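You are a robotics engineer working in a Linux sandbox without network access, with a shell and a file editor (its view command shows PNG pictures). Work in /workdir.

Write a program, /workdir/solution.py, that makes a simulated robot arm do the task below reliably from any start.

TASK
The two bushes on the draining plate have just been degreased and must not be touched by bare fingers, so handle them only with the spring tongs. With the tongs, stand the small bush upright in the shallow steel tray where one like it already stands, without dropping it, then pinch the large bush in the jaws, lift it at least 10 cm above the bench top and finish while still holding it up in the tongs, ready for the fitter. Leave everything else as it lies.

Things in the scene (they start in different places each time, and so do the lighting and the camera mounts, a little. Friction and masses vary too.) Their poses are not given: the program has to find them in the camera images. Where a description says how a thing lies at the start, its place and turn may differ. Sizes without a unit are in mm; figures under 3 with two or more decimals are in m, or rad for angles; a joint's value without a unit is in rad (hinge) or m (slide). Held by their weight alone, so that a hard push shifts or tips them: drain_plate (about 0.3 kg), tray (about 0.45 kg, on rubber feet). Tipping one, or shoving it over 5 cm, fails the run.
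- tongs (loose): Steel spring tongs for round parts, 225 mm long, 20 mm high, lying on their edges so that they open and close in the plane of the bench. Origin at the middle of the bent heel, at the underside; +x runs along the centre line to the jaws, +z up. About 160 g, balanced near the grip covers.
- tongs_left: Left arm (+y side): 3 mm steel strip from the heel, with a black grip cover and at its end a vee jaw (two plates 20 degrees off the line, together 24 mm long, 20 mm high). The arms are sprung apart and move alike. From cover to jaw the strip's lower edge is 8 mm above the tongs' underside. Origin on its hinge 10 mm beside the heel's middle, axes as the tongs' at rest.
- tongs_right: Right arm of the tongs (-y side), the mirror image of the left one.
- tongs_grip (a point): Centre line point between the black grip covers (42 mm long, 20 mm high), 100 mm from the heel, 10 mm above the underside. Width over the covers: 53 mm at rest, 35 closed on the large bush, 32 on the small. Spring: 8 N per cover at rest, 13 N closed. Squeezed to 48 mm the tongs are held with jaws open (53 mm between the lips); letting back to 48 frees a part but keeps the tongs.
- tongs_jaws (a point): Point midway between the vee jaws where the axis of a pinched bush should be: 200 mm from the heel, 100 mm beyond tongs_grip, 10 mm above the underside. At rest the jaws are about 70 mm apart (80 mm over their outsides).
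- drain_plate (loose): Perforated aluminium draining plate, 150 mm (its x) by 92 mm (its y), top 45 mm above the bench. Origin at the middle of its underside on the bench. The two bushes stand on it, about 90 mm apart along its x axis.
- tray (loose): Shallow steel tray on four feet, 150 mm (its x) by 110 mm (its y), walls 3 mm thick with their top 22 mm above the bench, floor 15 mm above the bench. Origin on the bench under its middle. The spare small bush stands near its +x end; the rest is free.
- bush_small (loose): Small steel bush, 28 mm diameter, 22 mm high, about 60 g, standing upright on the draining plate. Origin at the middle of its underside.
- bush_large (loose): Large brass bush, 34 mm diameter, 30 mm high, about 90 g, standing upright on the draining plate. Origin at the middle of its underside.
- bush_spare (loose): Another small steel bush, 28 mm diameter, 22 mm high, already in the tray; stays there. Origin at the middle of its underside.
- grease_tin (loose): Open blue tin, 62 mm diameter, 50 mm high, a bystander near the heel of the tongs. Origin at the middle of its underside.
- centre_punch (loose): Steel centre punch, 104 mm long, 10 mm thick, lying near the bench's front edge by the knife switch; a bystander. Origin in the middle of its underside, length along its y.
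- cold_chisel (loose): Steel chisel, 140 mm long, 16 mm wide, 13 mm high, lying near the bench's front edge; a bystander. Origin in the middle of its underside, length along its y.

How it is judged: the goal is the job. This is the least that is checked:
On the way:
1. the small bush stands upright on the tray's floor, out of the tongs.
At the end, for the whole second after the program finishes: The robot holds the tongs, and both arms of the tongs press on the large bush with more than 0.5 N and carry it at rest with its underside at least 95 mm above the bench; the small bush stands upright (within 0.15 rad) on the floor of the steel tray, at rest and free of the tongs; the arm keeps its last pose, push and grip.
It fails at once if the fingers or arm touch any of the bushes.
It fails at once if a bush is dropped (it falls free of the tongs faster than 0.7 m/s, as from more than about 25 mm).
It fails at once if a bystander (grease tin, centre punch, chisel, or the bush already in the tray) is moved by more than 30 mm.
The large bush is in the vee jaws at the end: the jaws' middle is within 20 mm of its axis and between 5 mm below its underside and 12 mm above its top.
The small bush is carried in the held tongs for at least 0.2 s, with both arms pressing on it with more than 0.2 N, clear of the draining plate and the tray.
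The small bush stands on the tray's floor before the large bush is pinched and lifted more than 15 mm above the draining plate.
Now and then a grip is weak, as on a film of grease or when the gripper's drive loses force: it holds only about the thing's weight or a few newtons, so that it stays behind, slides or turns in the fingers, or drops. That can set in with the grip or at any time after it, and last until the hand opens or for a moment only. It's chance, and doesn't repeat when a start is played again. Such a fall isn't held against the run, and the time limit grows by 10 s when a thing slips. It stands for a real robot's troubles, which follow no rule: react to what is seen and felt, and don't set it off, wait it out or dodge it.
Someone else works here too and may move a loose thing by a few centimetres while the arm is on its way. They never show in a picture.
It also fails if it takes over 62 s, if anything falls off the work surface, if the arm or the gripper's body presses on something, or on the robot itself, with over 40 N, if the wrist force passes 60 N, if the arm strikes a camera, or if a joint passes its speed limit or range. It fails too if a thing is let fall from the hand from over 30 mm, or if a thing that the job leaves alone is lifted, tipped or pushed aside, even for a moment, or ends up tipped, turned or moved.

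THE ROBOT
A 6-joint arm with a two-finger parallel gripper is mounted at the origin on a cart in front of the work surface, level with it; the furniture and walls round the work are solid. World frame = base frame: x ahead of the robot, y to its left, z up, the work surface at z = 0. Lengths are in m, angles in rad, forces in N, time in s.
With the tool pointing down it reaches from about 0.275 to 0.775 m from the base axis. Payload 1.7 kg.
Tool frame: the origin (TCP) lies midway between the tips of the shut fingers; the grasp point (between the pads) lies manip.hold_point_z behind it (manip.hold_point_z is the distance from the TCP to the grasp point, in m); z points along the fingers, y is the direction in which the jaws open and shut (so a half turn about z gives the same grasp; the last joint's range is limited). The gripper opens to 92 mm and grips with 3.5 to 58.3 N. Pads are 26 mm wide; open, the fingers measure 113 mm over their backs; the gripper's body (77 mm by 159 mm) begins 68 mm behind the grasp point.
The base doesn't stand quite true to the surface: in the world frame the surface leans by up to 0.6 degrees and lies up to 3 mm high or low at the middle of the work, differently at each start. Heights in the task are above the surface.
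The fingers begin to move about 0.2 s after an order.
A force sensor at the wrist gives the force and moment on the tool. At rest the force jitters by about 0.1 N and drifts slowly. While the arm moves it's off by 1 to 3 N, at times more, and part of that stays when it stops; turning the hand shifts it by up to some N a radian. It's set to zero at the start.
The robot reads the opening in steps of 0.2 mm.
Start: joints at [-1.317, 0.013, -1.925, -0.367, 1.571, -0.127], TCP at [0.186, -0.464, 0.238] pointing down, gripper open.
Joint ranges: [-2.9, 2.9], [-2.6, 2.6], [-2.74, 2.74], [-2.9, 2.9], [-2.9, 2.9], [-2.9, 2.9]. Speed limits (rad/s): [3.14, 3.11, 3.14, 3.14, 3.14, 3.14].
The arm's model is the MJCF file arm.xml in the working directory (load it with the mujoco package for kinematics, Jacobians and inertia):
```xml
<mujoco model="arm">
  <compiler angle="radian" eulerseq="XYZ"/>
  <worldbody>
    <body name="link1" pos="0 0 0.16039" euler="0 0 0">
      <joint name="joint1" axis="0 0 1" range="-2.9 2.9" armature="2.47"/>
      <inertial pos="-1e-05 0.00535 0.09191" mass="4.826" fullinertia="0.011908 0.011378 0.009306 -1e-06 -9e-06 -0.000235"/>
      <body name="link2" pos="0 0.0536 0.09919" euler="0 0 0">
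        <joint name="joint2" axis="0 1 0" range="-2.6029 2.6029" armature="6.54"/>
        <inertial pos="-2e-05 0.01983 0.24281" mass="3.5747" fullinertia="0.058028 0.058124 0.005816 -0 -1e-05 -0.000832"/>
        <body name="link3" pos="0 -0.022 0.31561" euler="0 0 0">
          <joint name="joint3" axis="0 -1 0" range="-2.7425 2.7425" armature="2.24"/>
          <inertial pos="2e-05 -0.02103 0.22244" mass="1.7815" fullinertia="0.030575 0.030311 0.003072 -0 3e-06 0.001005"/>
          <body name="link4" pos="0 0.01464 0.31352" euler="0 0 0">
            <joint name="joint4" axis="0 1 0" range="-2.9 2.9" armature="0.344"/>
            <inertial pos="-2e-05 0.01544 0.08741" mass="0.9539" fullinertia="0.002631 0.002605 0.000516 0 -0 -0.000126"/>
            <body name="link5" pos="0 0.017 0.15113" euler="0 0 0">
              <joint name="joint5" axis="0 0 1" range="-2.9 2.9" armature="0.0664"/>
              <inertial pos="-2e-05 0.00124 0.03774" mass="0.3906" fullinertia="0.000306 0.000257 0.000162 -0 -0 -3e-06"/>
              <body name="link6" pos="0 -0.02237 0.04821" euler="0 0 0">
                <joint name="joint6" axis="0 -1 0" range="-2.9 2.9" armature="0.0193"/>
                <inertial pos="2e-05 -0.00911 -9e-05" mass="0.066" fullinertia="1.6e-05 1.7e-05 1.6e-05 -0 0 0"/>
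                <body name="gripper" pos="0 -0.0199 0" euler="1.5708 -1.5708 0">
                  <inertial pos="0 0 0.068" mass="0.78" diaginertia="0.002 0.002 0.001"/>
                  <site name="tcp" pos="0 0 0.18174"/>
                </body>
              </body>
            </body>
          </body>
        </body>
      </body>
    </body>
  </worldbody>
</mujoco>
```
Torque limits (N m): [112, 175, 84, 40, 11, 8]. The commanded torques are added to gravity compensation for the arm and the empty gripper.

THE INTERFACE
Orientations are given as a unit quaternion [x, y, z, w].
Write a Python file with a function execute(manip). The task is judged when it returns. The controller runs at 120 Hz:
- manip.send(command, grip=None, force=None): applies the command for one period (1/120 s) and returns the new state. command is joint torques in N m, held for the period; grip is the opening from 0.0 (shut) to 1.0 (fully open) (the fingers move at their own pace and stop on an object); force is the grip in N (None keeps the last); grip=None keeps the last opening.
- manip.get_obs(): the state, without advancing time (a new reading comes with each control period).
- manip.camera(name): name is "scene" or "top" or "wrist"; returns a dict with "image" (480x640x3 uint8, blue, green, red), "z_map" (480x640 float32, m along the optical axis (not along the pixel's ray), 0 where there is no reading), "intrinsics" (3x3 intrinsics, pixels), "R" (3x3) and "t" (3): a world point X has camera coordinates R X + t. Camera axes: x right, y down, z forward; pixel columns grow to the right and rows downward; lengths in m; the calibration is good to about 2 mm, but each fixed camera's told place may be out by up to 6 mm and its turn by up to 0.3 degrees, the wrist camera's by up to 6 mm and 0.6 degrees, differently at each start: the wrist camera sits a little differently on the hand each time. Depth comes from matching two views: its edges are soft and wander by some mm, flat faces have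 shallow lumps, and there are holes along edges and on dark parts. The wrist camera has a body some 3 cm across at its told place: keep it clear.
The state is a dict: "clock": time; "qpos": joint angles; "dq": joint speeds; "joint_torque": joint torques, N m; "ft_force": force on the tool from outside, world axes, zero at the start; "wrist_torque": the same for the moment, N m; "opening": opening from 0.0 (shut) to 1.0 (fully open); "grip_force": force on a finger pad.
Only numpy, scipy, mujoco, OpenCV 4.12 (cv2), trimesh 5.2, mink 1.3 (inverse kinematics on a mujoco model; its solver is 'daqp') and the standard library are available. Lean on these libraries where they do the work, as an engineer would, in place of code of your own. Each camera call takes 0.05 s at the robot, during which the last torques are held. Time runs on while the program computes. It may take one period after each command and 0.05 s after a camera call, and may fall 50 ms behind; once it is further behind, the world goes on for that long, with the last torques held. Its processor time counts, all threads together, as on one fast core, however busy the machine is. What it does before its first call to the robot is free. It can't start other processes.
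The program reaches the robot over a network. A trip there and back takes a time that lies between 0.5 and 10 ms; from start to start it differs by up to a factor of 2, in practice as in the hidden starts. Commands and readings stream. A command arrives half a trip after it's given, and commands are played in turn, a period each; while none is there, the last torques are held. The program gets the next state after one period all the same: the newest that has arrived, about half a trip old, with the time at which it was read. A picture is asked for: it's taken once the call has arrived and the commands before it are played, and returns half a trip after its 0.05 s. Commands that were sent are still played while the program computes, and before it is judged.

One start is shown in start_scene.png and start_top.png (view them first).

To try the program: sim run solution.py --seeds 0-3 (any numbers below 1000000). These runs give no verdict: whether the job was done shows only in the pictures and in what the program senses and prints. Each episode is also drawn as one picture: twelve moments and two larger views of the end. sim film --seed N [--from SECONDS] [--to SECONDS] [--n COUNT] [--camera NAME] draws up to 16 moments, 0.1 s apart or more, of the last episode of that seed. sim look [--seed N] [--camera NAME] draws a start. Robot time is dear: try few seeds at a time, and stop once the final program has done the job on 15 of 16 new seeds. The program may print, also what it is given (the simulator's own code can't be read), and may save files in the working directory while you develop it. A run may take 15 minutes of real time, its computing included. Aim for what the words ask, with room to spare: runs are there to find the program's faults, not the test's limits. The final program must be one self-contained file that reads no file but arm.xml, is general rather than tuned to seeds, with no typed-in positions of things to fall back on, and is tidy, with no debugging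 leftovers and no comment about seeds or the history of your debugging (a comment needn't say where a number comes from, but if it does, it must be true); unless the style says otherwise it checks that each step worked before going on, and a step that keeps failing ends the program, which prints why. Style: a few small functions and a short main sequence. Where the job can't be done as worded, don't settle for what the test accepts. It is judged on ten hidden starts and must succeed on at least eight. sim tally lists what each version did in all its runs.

View /workdir/start_scene.png

View /workdir/start_top.png

```bash
cd /workdir; ls -la; sim --help; cat arm.xml | head -5; nproc; python -V
```

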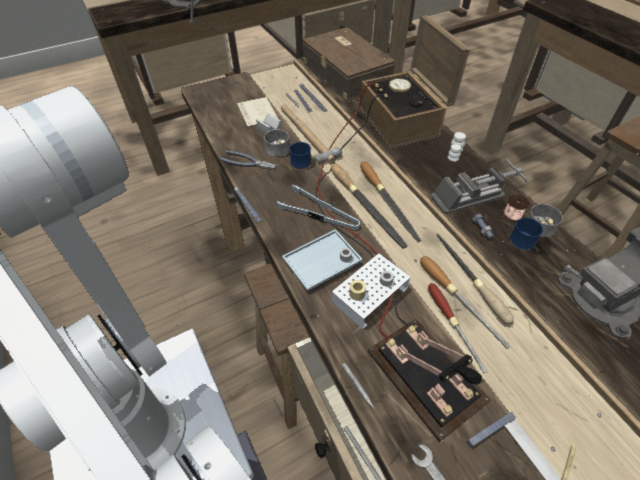

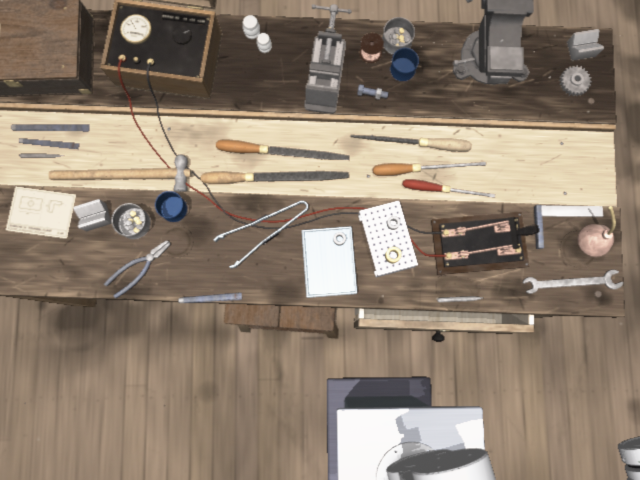

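```text
total 856
drwxr-xr-x  3 agent agent   4096 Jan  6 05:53 .
drwxr-xr-x 23 root  root    4096 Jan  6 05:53 ..
-rw-r--r--  1 agent agent   2080 Jan  1  1970 arm.xml
drwxr-xr-x  2 agent agent   4096 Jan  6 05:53 pics
-rw-r--r--  1 agent agent 502562 Jan  1  1970 start_scene.png
-rw-r--r--  1 agent agent 352618 Jan  1  1970 start_top.png
usage: sim [-h] {run,look,film,tally} ...

positional arguments:
  {run,look,film,tally}

options:
  -h, --help            show this help message and exit
<mujoco model="arm">
  <compiler angle="radian" eulerseq="XYZ"/>
  <worldbody>
    <body name="link1" pos="0 0 0.16039" euler="0 0 0">
      <joint name="joint1" axis="0 0 1" range="-2.9 2.9" armature="2.47"/>
4
Python 3.13.15
```

```bash
cd /workdir; for c in run look film tally; do sim $c --help; done; ls pics
cat > cap.py <<'E'
import numpy as np, pickle, time
def execute(manip):
    o=manip.get_obs(); print(o, manip.hold_point_z, [a for a in dir(manip) if not a.startswith('_')])
    d={n:manip.camera(n) for n in ('scene','top','wrist')}
    d['obs']=o
    for n in ('scene','top','wrist'): print(n,d[n]['intrinsics'],d[n]['R'],-d[n]['R'].T@d[n]['t'])
    pickle.dump(d,open('cap_%d.pkl'%int(time.time()*1000),'wb'))
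E
sim run cap.py --seeds 0-5; ls
```

```text
usage: sim run [-h] [--seeds SEEDS] [--film] program

positional arguments:
  program

options:
  -h, --help     show this help message and exit
  --seeds SEEDS
  --film
usage: sim look [-h] [--seed SEED] [--camera CAMERA]

options:
  -h, --help       show this help message and exit
  --seed SEED
  --camera CAMERA
usage: sim film [-h] [--seed SEED] [--from START] [--to STOP] [--n N]
                [--camera CAMERA]

options:
  -h, --help       show this help message and exit
  --seed SEED
  --from START
  --to STOP
  --n N
  --camera CAMERA
usage: sim tally [-h] [program]

positional arguments:
  program

options:
  -h, --help  show this help message and exit
seed 0: ran (1.45 s)
  peaks (forces smoothed over 0.04 s; joint_speed as a share of its limit): {'wrist_N': 0.01, 'joint_speed': 0.0}
  printed:
    {'clock': 0.0, 'qpos': array([-1.3168004 ,  0.01328844, -1.92602041, -0.36721742,  1.57080081,
           -0.12680458]), 'dq': array([ 8.77072055e-04, -5.07078496e-04, -1.77104503e-03, -7.34052666e-04,
           -1.45983847e-03, -5.78773254e-05]), 'joint_torque': array([-3.04982806e-02, -1.32577932e+01,  1.31332386e+01, -3.17274898e+00,
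           -4.45157278e-03,  3.32113234e-03]), 'ft_force': array([0., 0., 0.]), 'wrist_torque': array([-7.48787655e-05, -1.05356815e-03,  6.37314332e-04]), 'grip_force': 0.0, 'opening': 1.0001740265390473} 0.0115 ['Unreachable', 'camera', 'get_obs', 'hold_point_z', 'send']
    scene [[441.19961359   0.         320.34395493]
     [  0.         441.19961359 233.39193115]
     [  0.           0.           1.        ]] [[ 0.88296064 -0.46874025 -0.02575061]
     [-0.36479865 -0.65057495 -0.66608872]
     [ 0.29546989  0.59752391 -0.74542788]] [ 0.18259583 -0.41241764  0.8040122 ]
    top [[604.08162463   0.         327.16477394]
     [  0.         604.08162463 242.71042589]
     [  0.           0.           1.        ]] [[ 0.00262563 -0.99999066 -0.00343308]
     [-0.98890841 -0.00208667 -0.14851197]
     [ 0.14850342  0.00378493 -0.98890465]] [0.30965142 0.20666426 1.36185985]
    wrist [[352.91953266   0.         317.08288226]
     [  0.         352.91953266 233.57296502]
     [  0.           0.           1.        ]] [[-0.92861034 -0.37105467 -0.00112225]
     [-0.35647214  0.89126797  0.28030167]
     [-0.10300702  0.26069108 -0.95991131]] [ 0.2283823  -0.5312148   0.39908276]
seed 1: ran (1.45 s)
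  peaks (forces smoothed over 0.04 s; joint_speed as a share of its limit): {'wrist_N': 0.01, 'joint_speed': 0.0}
  printed:
    {'clock': 0.0, 'qpos': array([-1.31680356,  0.01329213, -1.92602261, -0.36721887,  1.57079931,
           -0.12679859]), 'dq': array([-3.29178269e-04,  3.43256040e-04, -1.51469680e-03, -7.91098150e-05,
            1.89729502e-03,  1.46548850e-03]), 'joint_torque': array([ 1.13875335e-01, -1.33310292e+01,  1.31188769e+01, -3.16880756e+00,
            1.28637435e-02,  7.90623934e-03]), 'ft_force': array([0., 0., 0.]), 'wrist_torque': array([0.01221145, 0.0081405 , 0.00460141]), 'grip_force': 0.0, 'opening': 1.0001740265390473} 0.0115 ['Unreachable', 'camera', 'get_obs', 'hold_point_z', 'send']
    scene [[441.19961359   0.         320.34395493]
     [  0.         441.19961359 233.39193115]
     [  0.           0.           1.        ]] [[ 0.88202257 -0.47111976 -0.00907502]
     [-0.35726868 -0.65606701 -0.66478205]
     [ 0.30723813  0.58959499 -0.74698225]] [ 0.20532389 -0.3891056   0.8099356 ]
    top [[604.08162463   0.         327.16477394]
     [  0.         604.08162463 242.71042589]
     [  0.           0.           1.        ]] [[-0.01913431 -0.99980447  0.00498914]
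     [-0.99305454  0.01842526 -0.11620319]
     [ 0.11608855 -0.00717796 -0.99321293]] [0.32041352 0.20429563 1.3559428 ]
    wrist [[352.91953266   0.         317.08288226]
     [  0.         352.91953266 233.57296502]
     [  0.           0.           1.        ]] [[-0.92861232 -0.37104974 -0.00112074]
     [-0.3564668   0.89126948  0.28030363]
     [-0.10300771  0.26069291 -0.95991073]] [ 0.22838247 -0.53121553  0.39908203]
seed 2: ran (1.45 s)
  peaks (forces smoothed over 0.04 s; joint_speed as a share of its limit): {'wrist_N': 0.02, 'joint_speed': 0.0}
  printed:
    {'clock': 0.0, 'qpos': array([-1.31679415,  0.01329003, -1.92602197, -0.36721714,  1.57079941,
           -0.12679692]), 'dq': array([-0.00054671, -0.00074585,  0.00108495,  0.00062157,  0.00105076,
           -0.00134121]), 'joint_torque': array([-6.37939795e-02, -1.32626694e+01,  1.31364789e+01, -3.17385445e+00,
           -5.55494229e-03, -6.26041713e-03]), 'ft_force': array([0., 0., 0.]), 'wrist_torque': array([-0.00018746,  0.00177406,  0.00133781]), 'grip_force': 0.0, 'opening': 1.0001740265390473} 0.0115 ['Unreachable', 'camera', 'get_obs', 'hold_point_z', 'send']
    scene [[441.19961359   0.         320.34395493]
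     [  0.         441.19961359 233.39193115]
     [  0.           0.           1.        ]] [[ 0.88826707 -0.45932541  0.00133642]
     [-0.34238911 -0.66406353 -0.66467234]
     [ 0.30618836  0.58994897 -0.74713379]] [ 0.17636392 -0.41385644  0.80787925]
    top [[604.08162463   0.         327.16477394]
     [  0.         604.08162463 242.71042589]
     [  0.           0.           1.        ]] [[-0.02915386 -0.99947644 -0.01403225]
     [-0.98879435  0.03089279 -0.14605263]
     [ 0.14640965  0.00961701 -0.9891773 ]] [0.2930305  0.18643357 1.38247649]
    wrist [[352.91953266   0.         317.08288226]
     [  0.         352.91953266 233.57296502]
     [  0.           0.           1.        ]] [[-0.92860992 -0.37105573 -0.00112285]
     [-0.35647332  0.89126755  0.2803015 ]
     [-0.10300672  0.26069102 -0.95991135]] [ 0.22838686 -0.53121126  0.39908436]
seed 3: ran (1.45 s)
  peaks (forces smoothed over 0.04 s; joint_speed as a share of its limit): {'wrist_N': 0.01, 'joint_speed': 0.0}
  printed:
    {'clock': 0.0, 'qpos': array([-1.31679371,  0.01329229, -1.92602348, -0.36721615,  1.57080604,
           -0.12679959]), 'dq': array([-0.000834  ,  0.00090728,  0.00016665,  0.00096862, -0.0003507 ,
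           -0.00093046]), 'joint_torque': array([-1.37375004e-01, -1.33708969e+01,  1.31067084e+01, -3.16019627e+00,
           -7.32425119e-03, -1.44048619e-03]), 'ft_force': array([0., 0., 0.]), 'wrist_torque': array([-0.0096134 ,  0.00150572,  0.00732854]), 'grip_force': 0.0, 'opening': 1.0001740265390473} 0.0115 ['Unreachable', 'camera', 'get_obs', 'hold_point_z', 'send']
    scene [[441.19961359   0.         320.34395493]
     [  0.         441.19961359 233.39193115]
     [  0.           0.           1.        ]] [[ 0.90430844 -0.42606378  0.02638006]
     [-0.29926988 -0.67683383 -0.67255743]
     [ 0.30440728  0.6003046  -0.7395746 ]] [ 0.1792694  -0.39889915  0.81035099]
    top [[604.08162463   0.         327.16477394]
     [  0.         604.08162463 242.71042589]
     [  0.           0.           1.        ]] [[-0.01235438 -0.99989697 -0.00730944]
     [-0.98986788  0.01326391 -0.14137061]
     [ 0.141453    0.00548884 -0.98992976]] [0.29705212 0.19164055 1.3741162 ]
    wrist [[352.91953266   0.         317.08288226]
     [  0.         352.91953266 233.57296502]
     [  0.           0.           1.        ]] [[-0.92860906 -0.37105787 -0.00112452]
     [-0.3564755   0.89126576  0.28030441]
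     [-0.10300691  0.26069407 -0.9599105 ]] [ 0.22838568 -0.5312141   0.39908149]
seed 4: ran (1.45 s)
  peaks (forces smoothed over 0.04 s; joint_speed as a share of its limit): {'wrist_N': 0.01, 'joint_speed': 0.0}
  printed:
    {'clock': 0.0, 'qpos': array([-1.31680264,  0.01329306, -1.92602131, -0.36721467,  1.57080036,
           -0.12680011]), 'dq': array([-0.00018569,  0.00044884, -0.00052116, -0.00078704, -0.00081082,
            0.00035787]), 'joint_torque': array([ 9.14630204e-02, -1.33739499e+01,  1.31040721e+01, -3.16579726e+00,
           -5.09094662e-03, -4.66514979e-03]), 'ft_force': array([0., 0., 0.]), 'wrist_torque': array([ 0.00170534, -0.00318956,  0.01492556]), 'grip_force': 0.0, 'opening': 1.0001740265390473} 0.0115 ['Unreachable', 'camera', 'get_obs', 'hold_point_z', 'send']
    scene [[441.19961359   0.         320.34395493]
     [  0.         441.19961359 233.39193115]
     [  0.           0.           1.        ]] [[ 0.88482916 -0.46590859 -0.00255911]
     [-0.35984121 -0.67988191 -0.63896392]
     [ 0.29595888  0.56629478 -0.76923245]] [ 0.19872763 -0.38427845  0.8347396 ]
    top [[604.08162463   0.         327.16477394]
     [  0.         604.08162463 242.71042589]
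     [  0.           0.           1.        ]] [[-0.03263695 -0.99944885  0.00606785]
     [-0.98893763  0.03141358 -0.14496741]
     [ 0.1446969  -0.01073202 -0.98941782]] [0.3193289  0.20414696 1.35521303]
    wrist [[352.91953266   0.         317.08288226]
     [  0.         352.91953266 233.57296502]
     [  0.           0.           1.        ]] [[-0.9286122  -0.37105003 -0.00112115]
     [-0.35646713  0.8912692   0.28030411]
     [-0.1030076   0.26069347 -0.95991059]] [ 0.22838381 -0.53121555  0.39908174]
seed 5: ran (1.45 s)
  peaks (forces smoothed over 0.04 s; joint_speed as a share of its limit): {'wrist_N': 0.03, 'joint_speed': 0.0}
  printed:
    {'clock': 0.0, 'qpos': array([-1.31679645,  0.01328679, -1.92602301, -0.36722088,  1.57080245,
           -0.12680266]), 'dq': array([ 4.78763524e-04,  1.87694039e-03, -8.77016704e-04, -1.56510719e-03,
            5.31786153e-04, -8.70432873e-05]), 'joint_torque': array([-5.41263873e-02, -1.32512033e+01,  1.31350158e+01, -3.16806050e+00,
           -1.42118831e-02,  3.86667241e-03]), 'ft_force': array([0., 0., 0.]), 'wrist_torque': array([-0.01436423, -0.00505206, -0.00122547]), 'grip_force': 0.0, 'opening': 1.0001740265390473} 0.0115 ['Unreachable', 'camera', 'get_obs', 'hold_point_z', 'send']
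    scene [[441.19961359   0.         320.34395493]
     [  0.         441.19961359 233.39193115]
     [  0.           0.           1.        ]] [[ 0.87013498 -0.49260617 -0.01429251]
     [-0.36850118 -0.63111292 -0.68257114]
     [ 0.32721857  0.59919583 -0.73067939]] [ 0.18950609 -0.38717247  0.80012267]
    top [[604.08162463   0.         327.16477394]
     [  0.         604.08162463 242.71042589]
     [  0.           0.           1.        ]] [[-0.01971187 -0.99977781 -0.00746831]
     [-0.98757175  0.0206351  -0.15580832]
     [ 0.15592781  0.00430422 -0.98775908]] [0.28605881 0.19007994 1.38036629]
    wrist [[352.91953266   0.         317.08288226]
     [  0.         352.91953266 233.57296502]
     [  0.           0.           1.        ]] [[-0.92861005 -0.37105541 -0.00112226]
     [-0.356473    0.89126807  0.28030026]
     [-0.10300669  0.2606897  -0.95991172]] [ 0.22838453 -0.53121201  0.39908479]
6 run
arm.xml
cap.py
cap_1799214817181.pkl
cap_1799214817202.pkl
cap_1799214817496.pkl
cap_1799214819446.pkl
cap_1799214824999.pkl
cap_1799214825160.pkl
pics
start_scene.png
start_top.png
```

```bash
cd /workdir; mkdir -p d; i=0; for f in cap_*.pkl; do mv $f d/cap$i.pkl; i=$((i+1)); done; ls pics
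cat > v.py <<'E'
import pickle,numpy as np,cv2
def cloud(c):
    K=c['intrinsics'];z=c['z_map'];v,u=np.mgrid[:480,:640]
    P=np.stack([(u-K[0,2])/K[0,0]*z,(v-K[1,2])/K[1,1]*z,z],-1)
    return (P-c['t'])@c['R']
if __name__=='__main__':
  rows=[]
  for i in range(6):
    d=pickle.load(open(f'd/cap{i}.pkl','rb'));c=d['top']
    P=cloud(c);h=np.clip((P[...,2]+.01)/.09*255,0,255).astype('u1');h=cv2.applyColorMap(h,cv2.COLORMAP_TURBO);h[c['z_map']==0]=0
    s=np.s_[160:330,130:470]
    rows.append(cv2.resize(np.hstack([c['image'][s],h[s]]),None,fx=2.5,fy=2.5,interpolation=cv2.INTER_CUBIC))
  cv2.imwrite('a.png',np.vstack(rows[:3]));cv2.imwrite('b.png',np.vstack(rows[3:]))
E
python v.py
```

View /workdir/a.png

View /workdir/b.png

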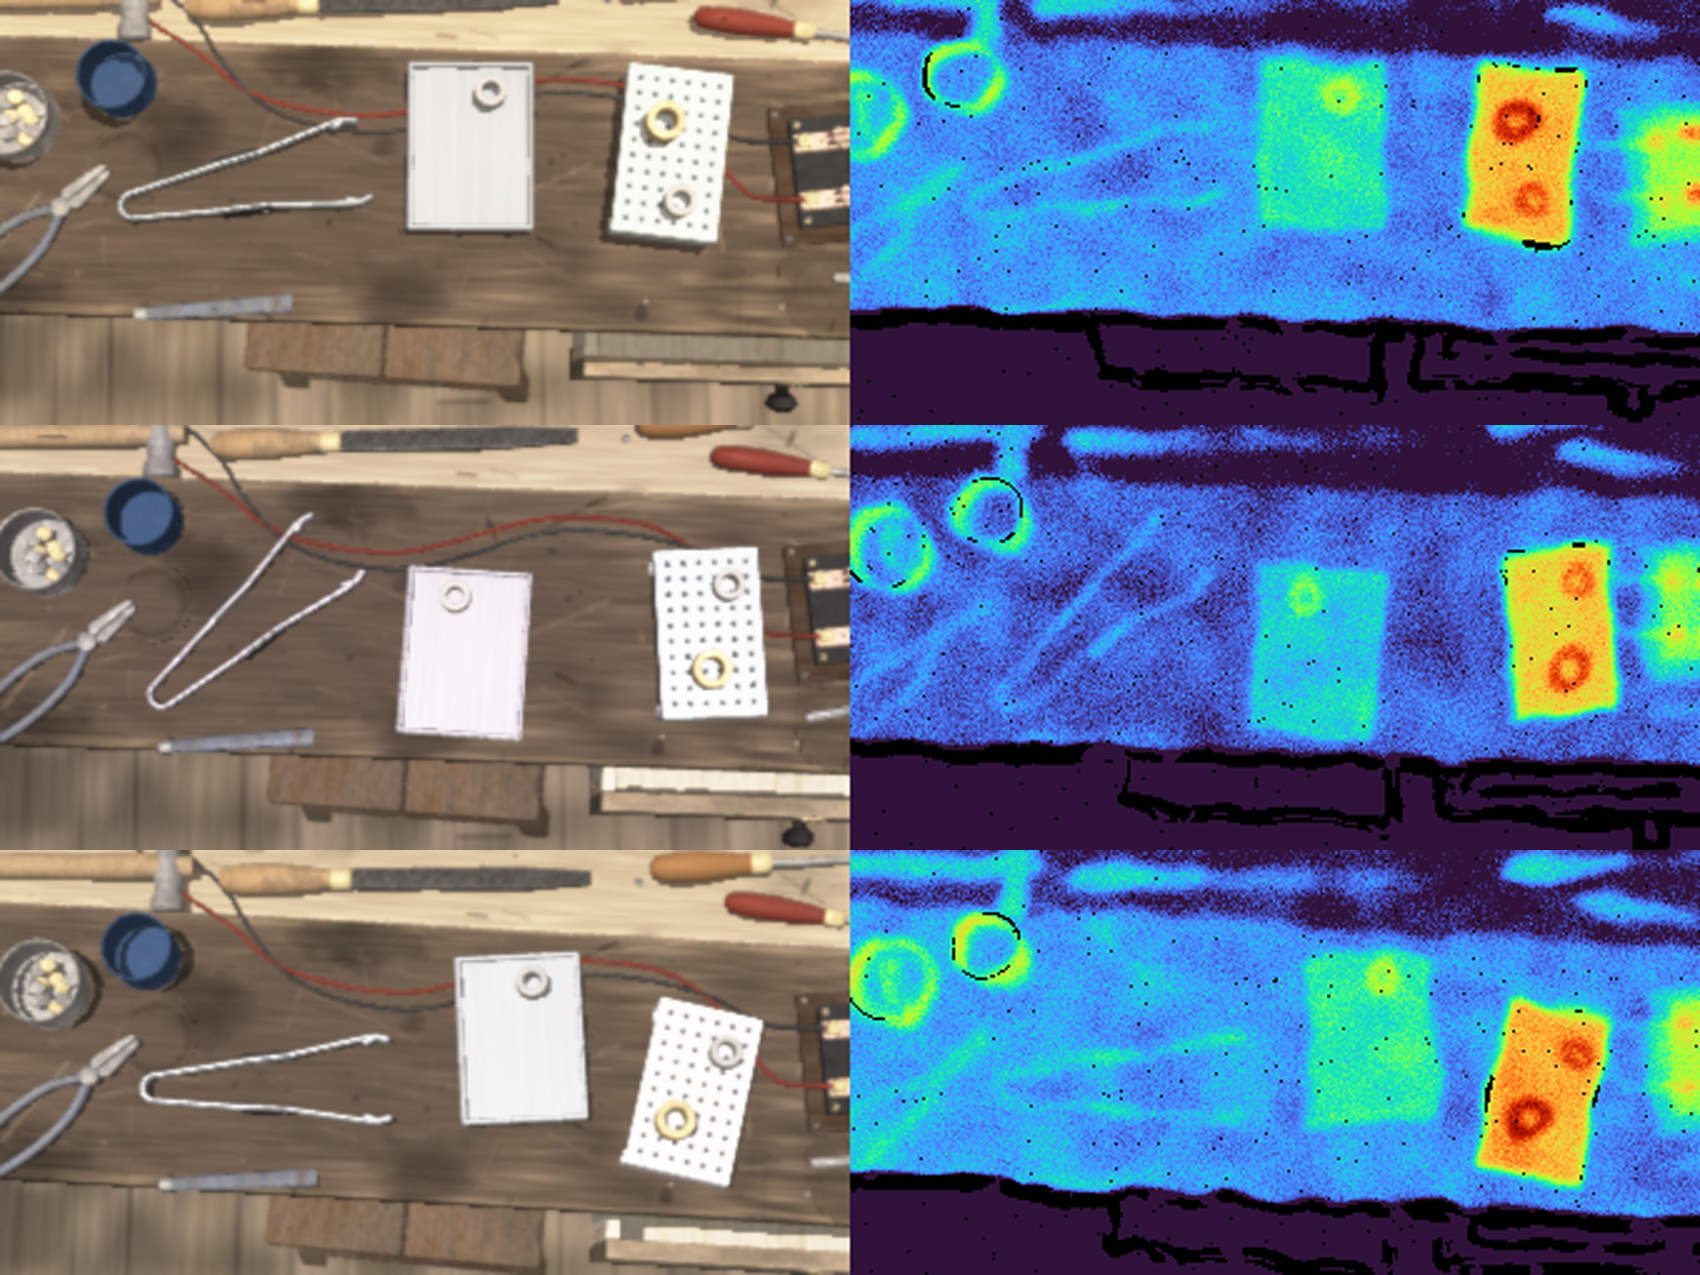

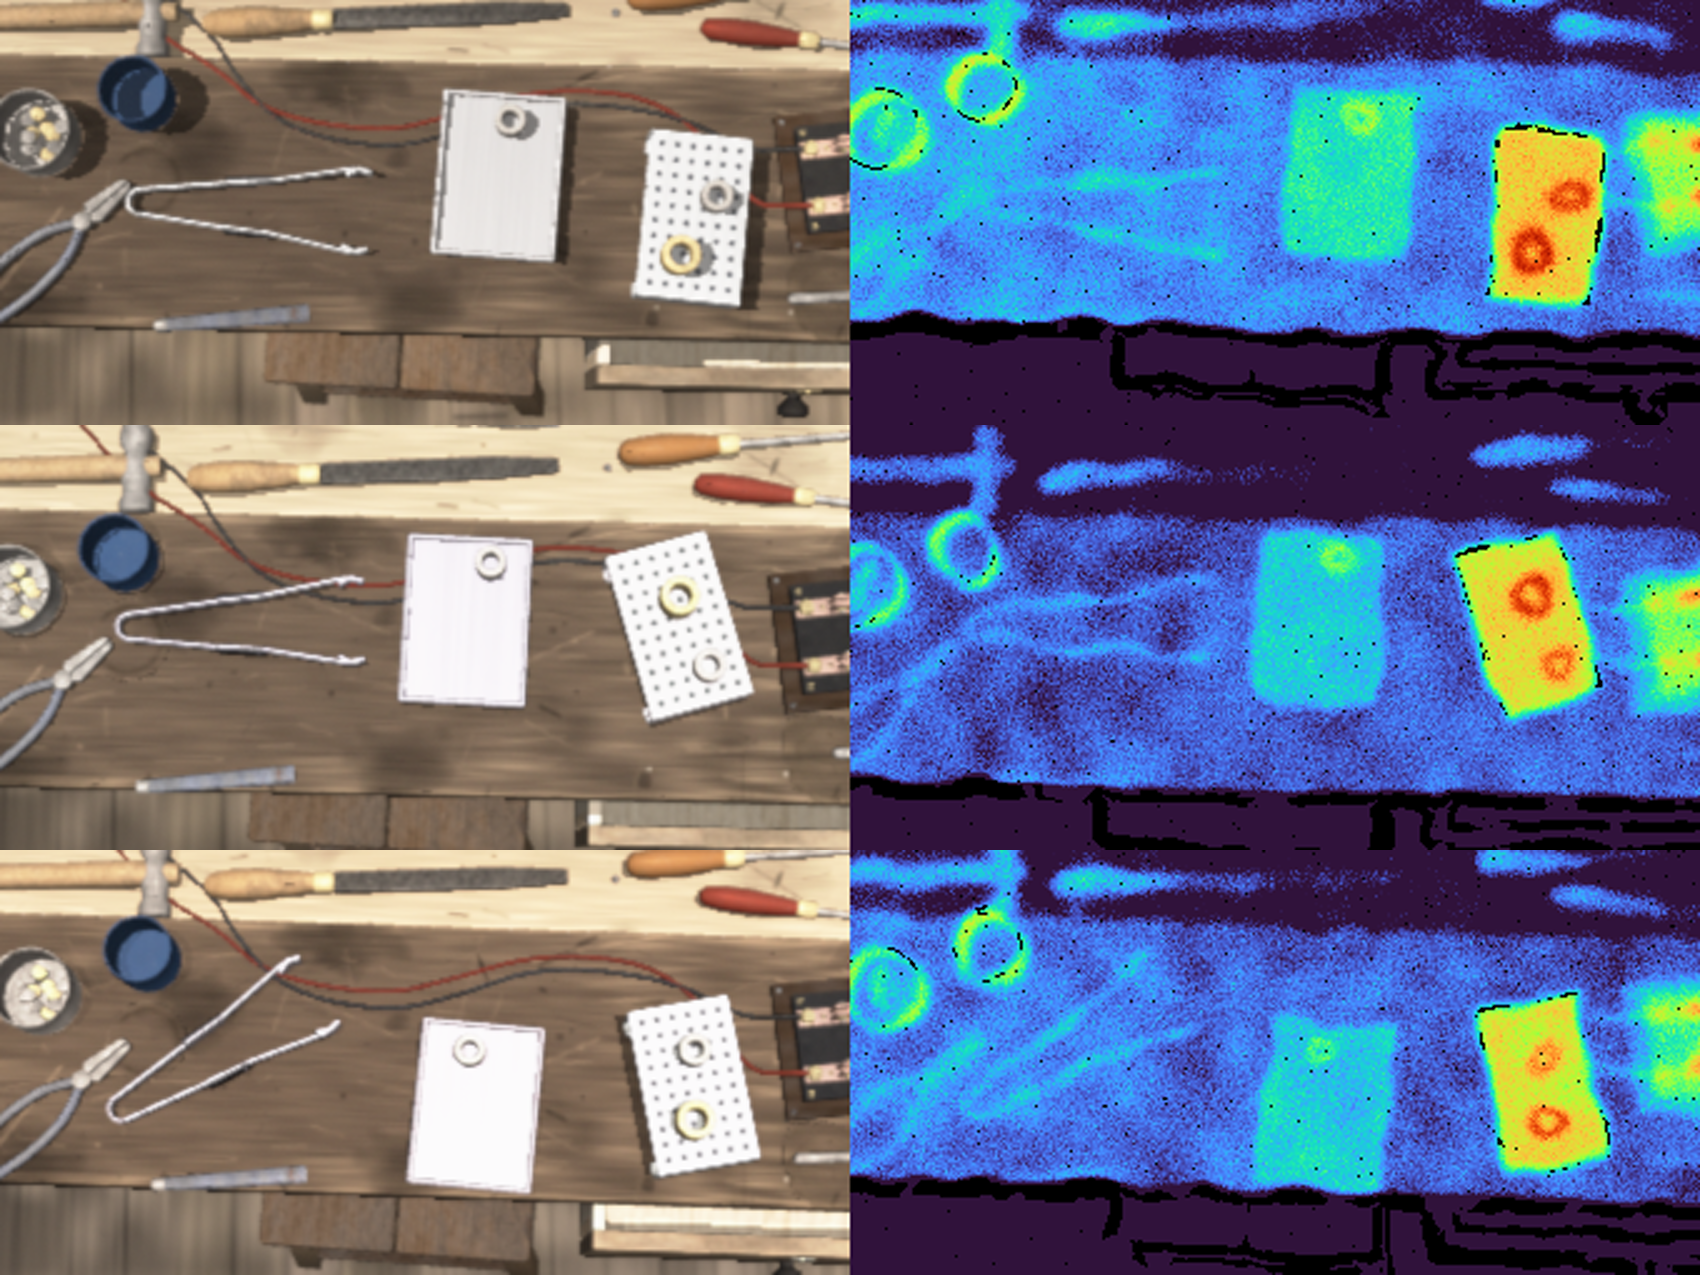

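```bash
cd /workdir; cat > t1.py <<'E'
import mujoco,numpy as np,pickle,cv2
from v import cloud
m=mujoco.MjModel.from_xml_path('arm.xml');d=mujoco.MjData(m)
c=pickle.load(open('d/cap0.pkl','rb'));d.qpos[:]=c['obs']['qpos'];mujoco.mj_forward(m,d)
R=d.site_xmat[0].reshape(3,3);p=d.site_xpos[0];w=c['wrist']
np.set_printoptions(precision=4,suppress=True)
print(R,p,R.T@(-w['R'].T@w['t']-p),w['R']@R)
M=np.zeros((6,6));mujoco.mj_fullM(m,M,d.qM) if hasattr(d,'qM') else None;print(M,mujoco.__version__)
P=(cloud(w)-p)@R
h=cv2.applyColorMap(np.clip((P[...,2]+.08)/.1*255,0,255).astype('u1'),cv2.COLORMAP_TURBO);h[w['z_map']==0]=0
cv2.imwrite('a.png',np.hstack([w['image'],h]))
c=c['top'];P=cloud(c)
for u,v in[(318,219),(397,220),(180,243),(277,238),(176,192),(215,283)]:print(P[v,u])
E
python t1.py
```

View /workdir/a.png

```text
[[ 0.3717 -0.9284 -0.0003]
 [-0.9284 -0.3717  0.0013]
 [-0.0013 -0.0002 -1.    ]] [ 0.1858 -0.4639  0.238 ] [ 0.0781 -0.0146 -0.1612] [[-0.0006  1.      0.001 ]
 [-0.9603 -0.0004 -0.2791]
 [-0.2791 -0.0011  0.9603]]
Traceback (most recent call last):
  File "/workdir/t1.py", line 8, in <module>
    M=np.zeros((6,6));mujoco.mj_fullM(m,M,d.qM) if hasattr(d,'qM') else None;print(M,mujoco.__version__)
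                      ~~~~~~~~~~~~~~~^^^^^^^^^^
TypeError: mj_fullM(): incompatible function arguments. The following argument types are supported:
    1. (m: mujoco._structs.MjModel, d: mujoco._structs.MjData, dst: typing.Annotated[numpy.typing.NDArray[numpy.float64], "[m, n]", "flags.writeable", "flags.c_contiguous"]) -> None

Invoked with: <mujoco._structs.MjModel object at 0x7fad699dd4b0>, array([[0., 0., 0., 0., 0., 0.],
       [0., 0., 0., 0., 0., 0.],
       [0., 0., 0., 0., 0., 0.],
       [0., 0., 0., 0., 0., 0.],
       [0., 0., 0., 0., 0., 0.],
       [0., 0., 0., 0., 0., 0.]]), array([ 3.0649,  7.5274, -0.0916,  2.8535, -0.4682, -0.0222,  0.4133,
       -0.1745,  0.1481,  0.0056,  0.0781,  0.    , -0.    ,  0.    ,
        0.0434,  0.0203,  0.    , -0.    ,  0.    ,  0.    , -0.001 ])
```

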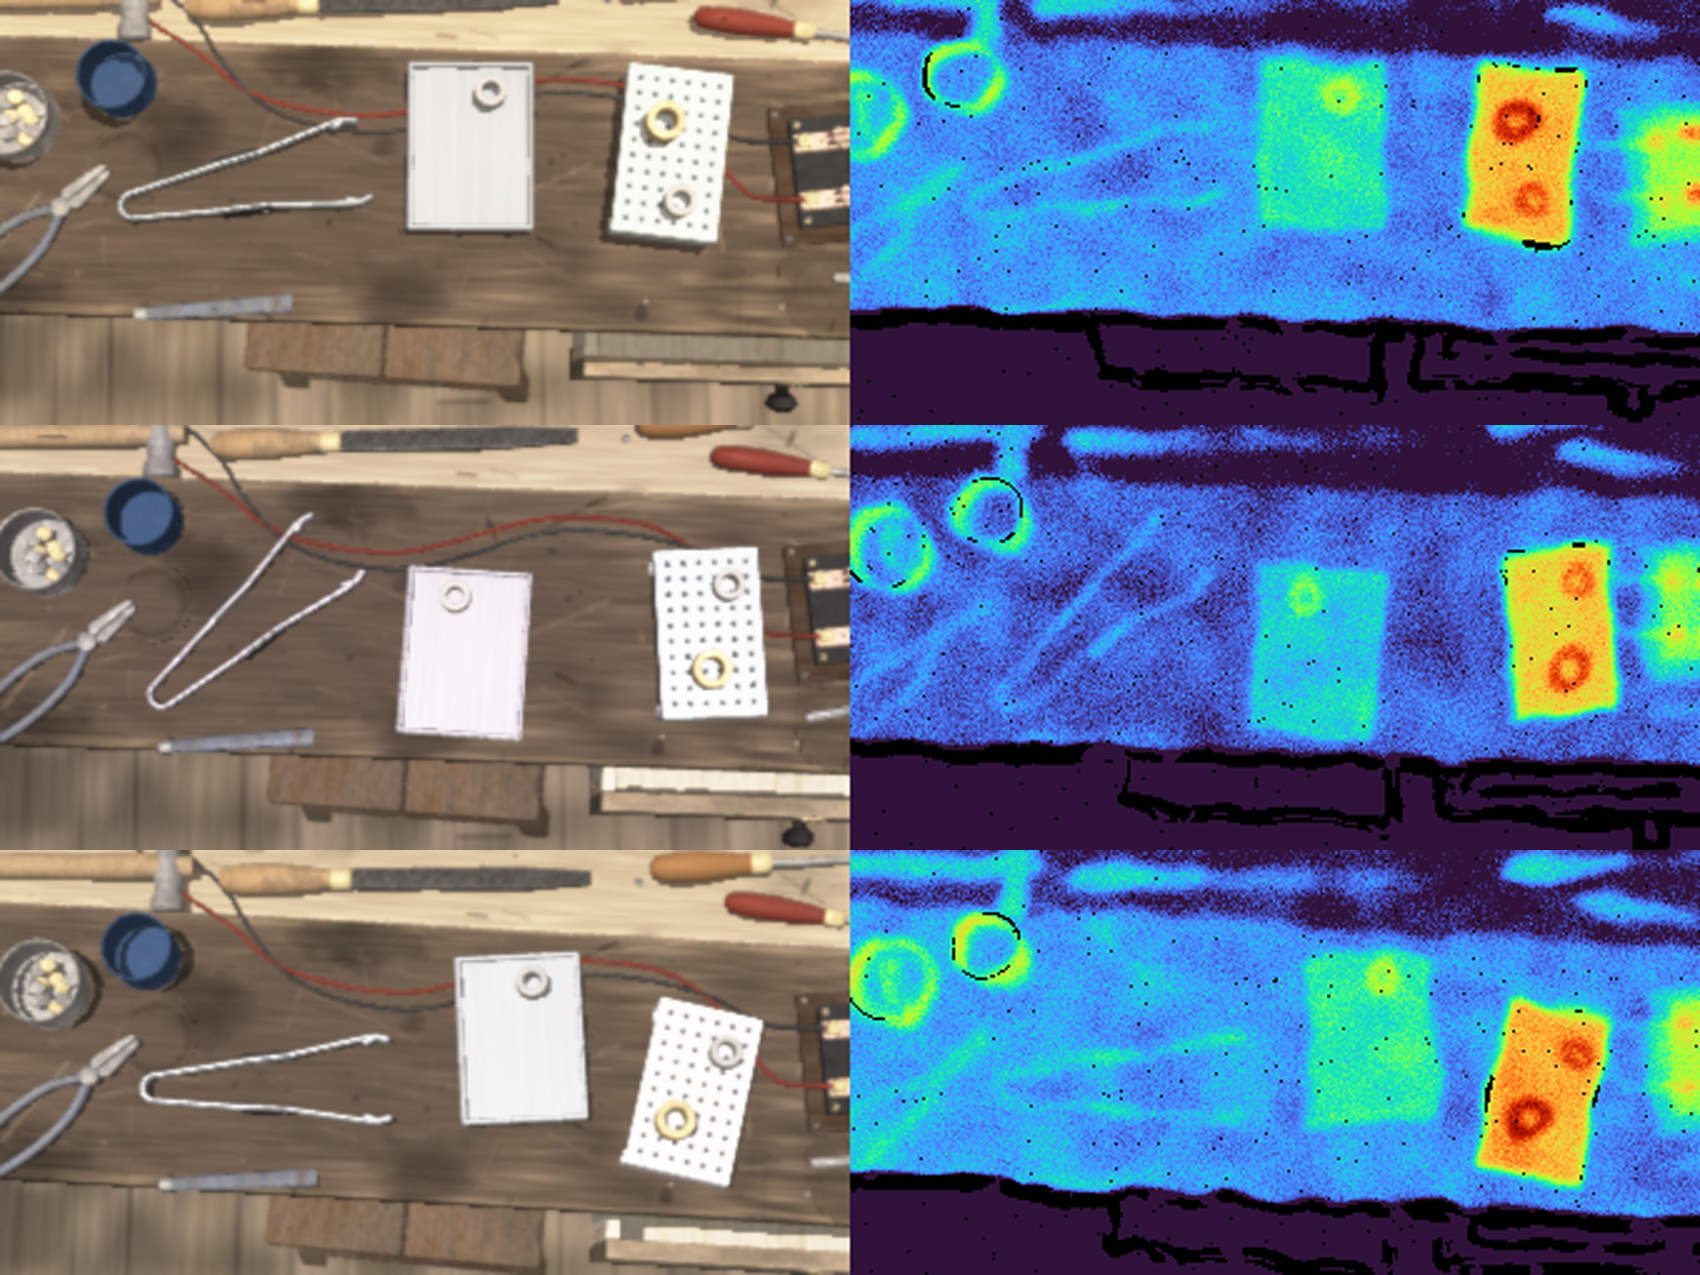

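```bash
cd /workdir; sed -i 's/mujoco.mj_fullM(m,M,d.qM)/mujoco.mj_fullM(m,d,M)/' t1.py; python t1.py
```

View /workdir/a.png

```text
[[ 0.3717 -0.9284 -0.0003]
 [-0.9284 -0.3717  0.0013]
 [-0.0013 -0.0002 -1.    ]] [ 0.1858 -0.4639  0.238 ] [ 0.0781 -0.0146 -0.1612] [[-0.0006  1.      0.001 ]
 [-0.9603 -0.0004 -0.2791]
 [-0.2791 -0.0011  0.9603]]
[[ 3.0649 -0.0916 -0.0222  0.0056  0.0434 -0.001 ]
 [-0.0916  7.5274 -0.4682  0.1481  0.      0.    ]
 [-0.0222 -0.4682  2.8535 -0.1745 -0.      0.    ]
 [ 0.0056  0.1481 -0.1745  0.4133  0.     -0.    ]
 [ 0.0434  0.     -0.      0.      0.0781  0.    ]
 [-0.001   0.      0.     -0.      0.      0.0203]] 3.10.0
[0.5301 0.2141 0.0213]
[0.5206 0.0409 0.0476]
[0.4834 0.5246 0.0084]
[0.4899 0.3066 0.0148]
[0.5996 0.5344 0.0098]
[0.3921 0.4456 0.0105]
```

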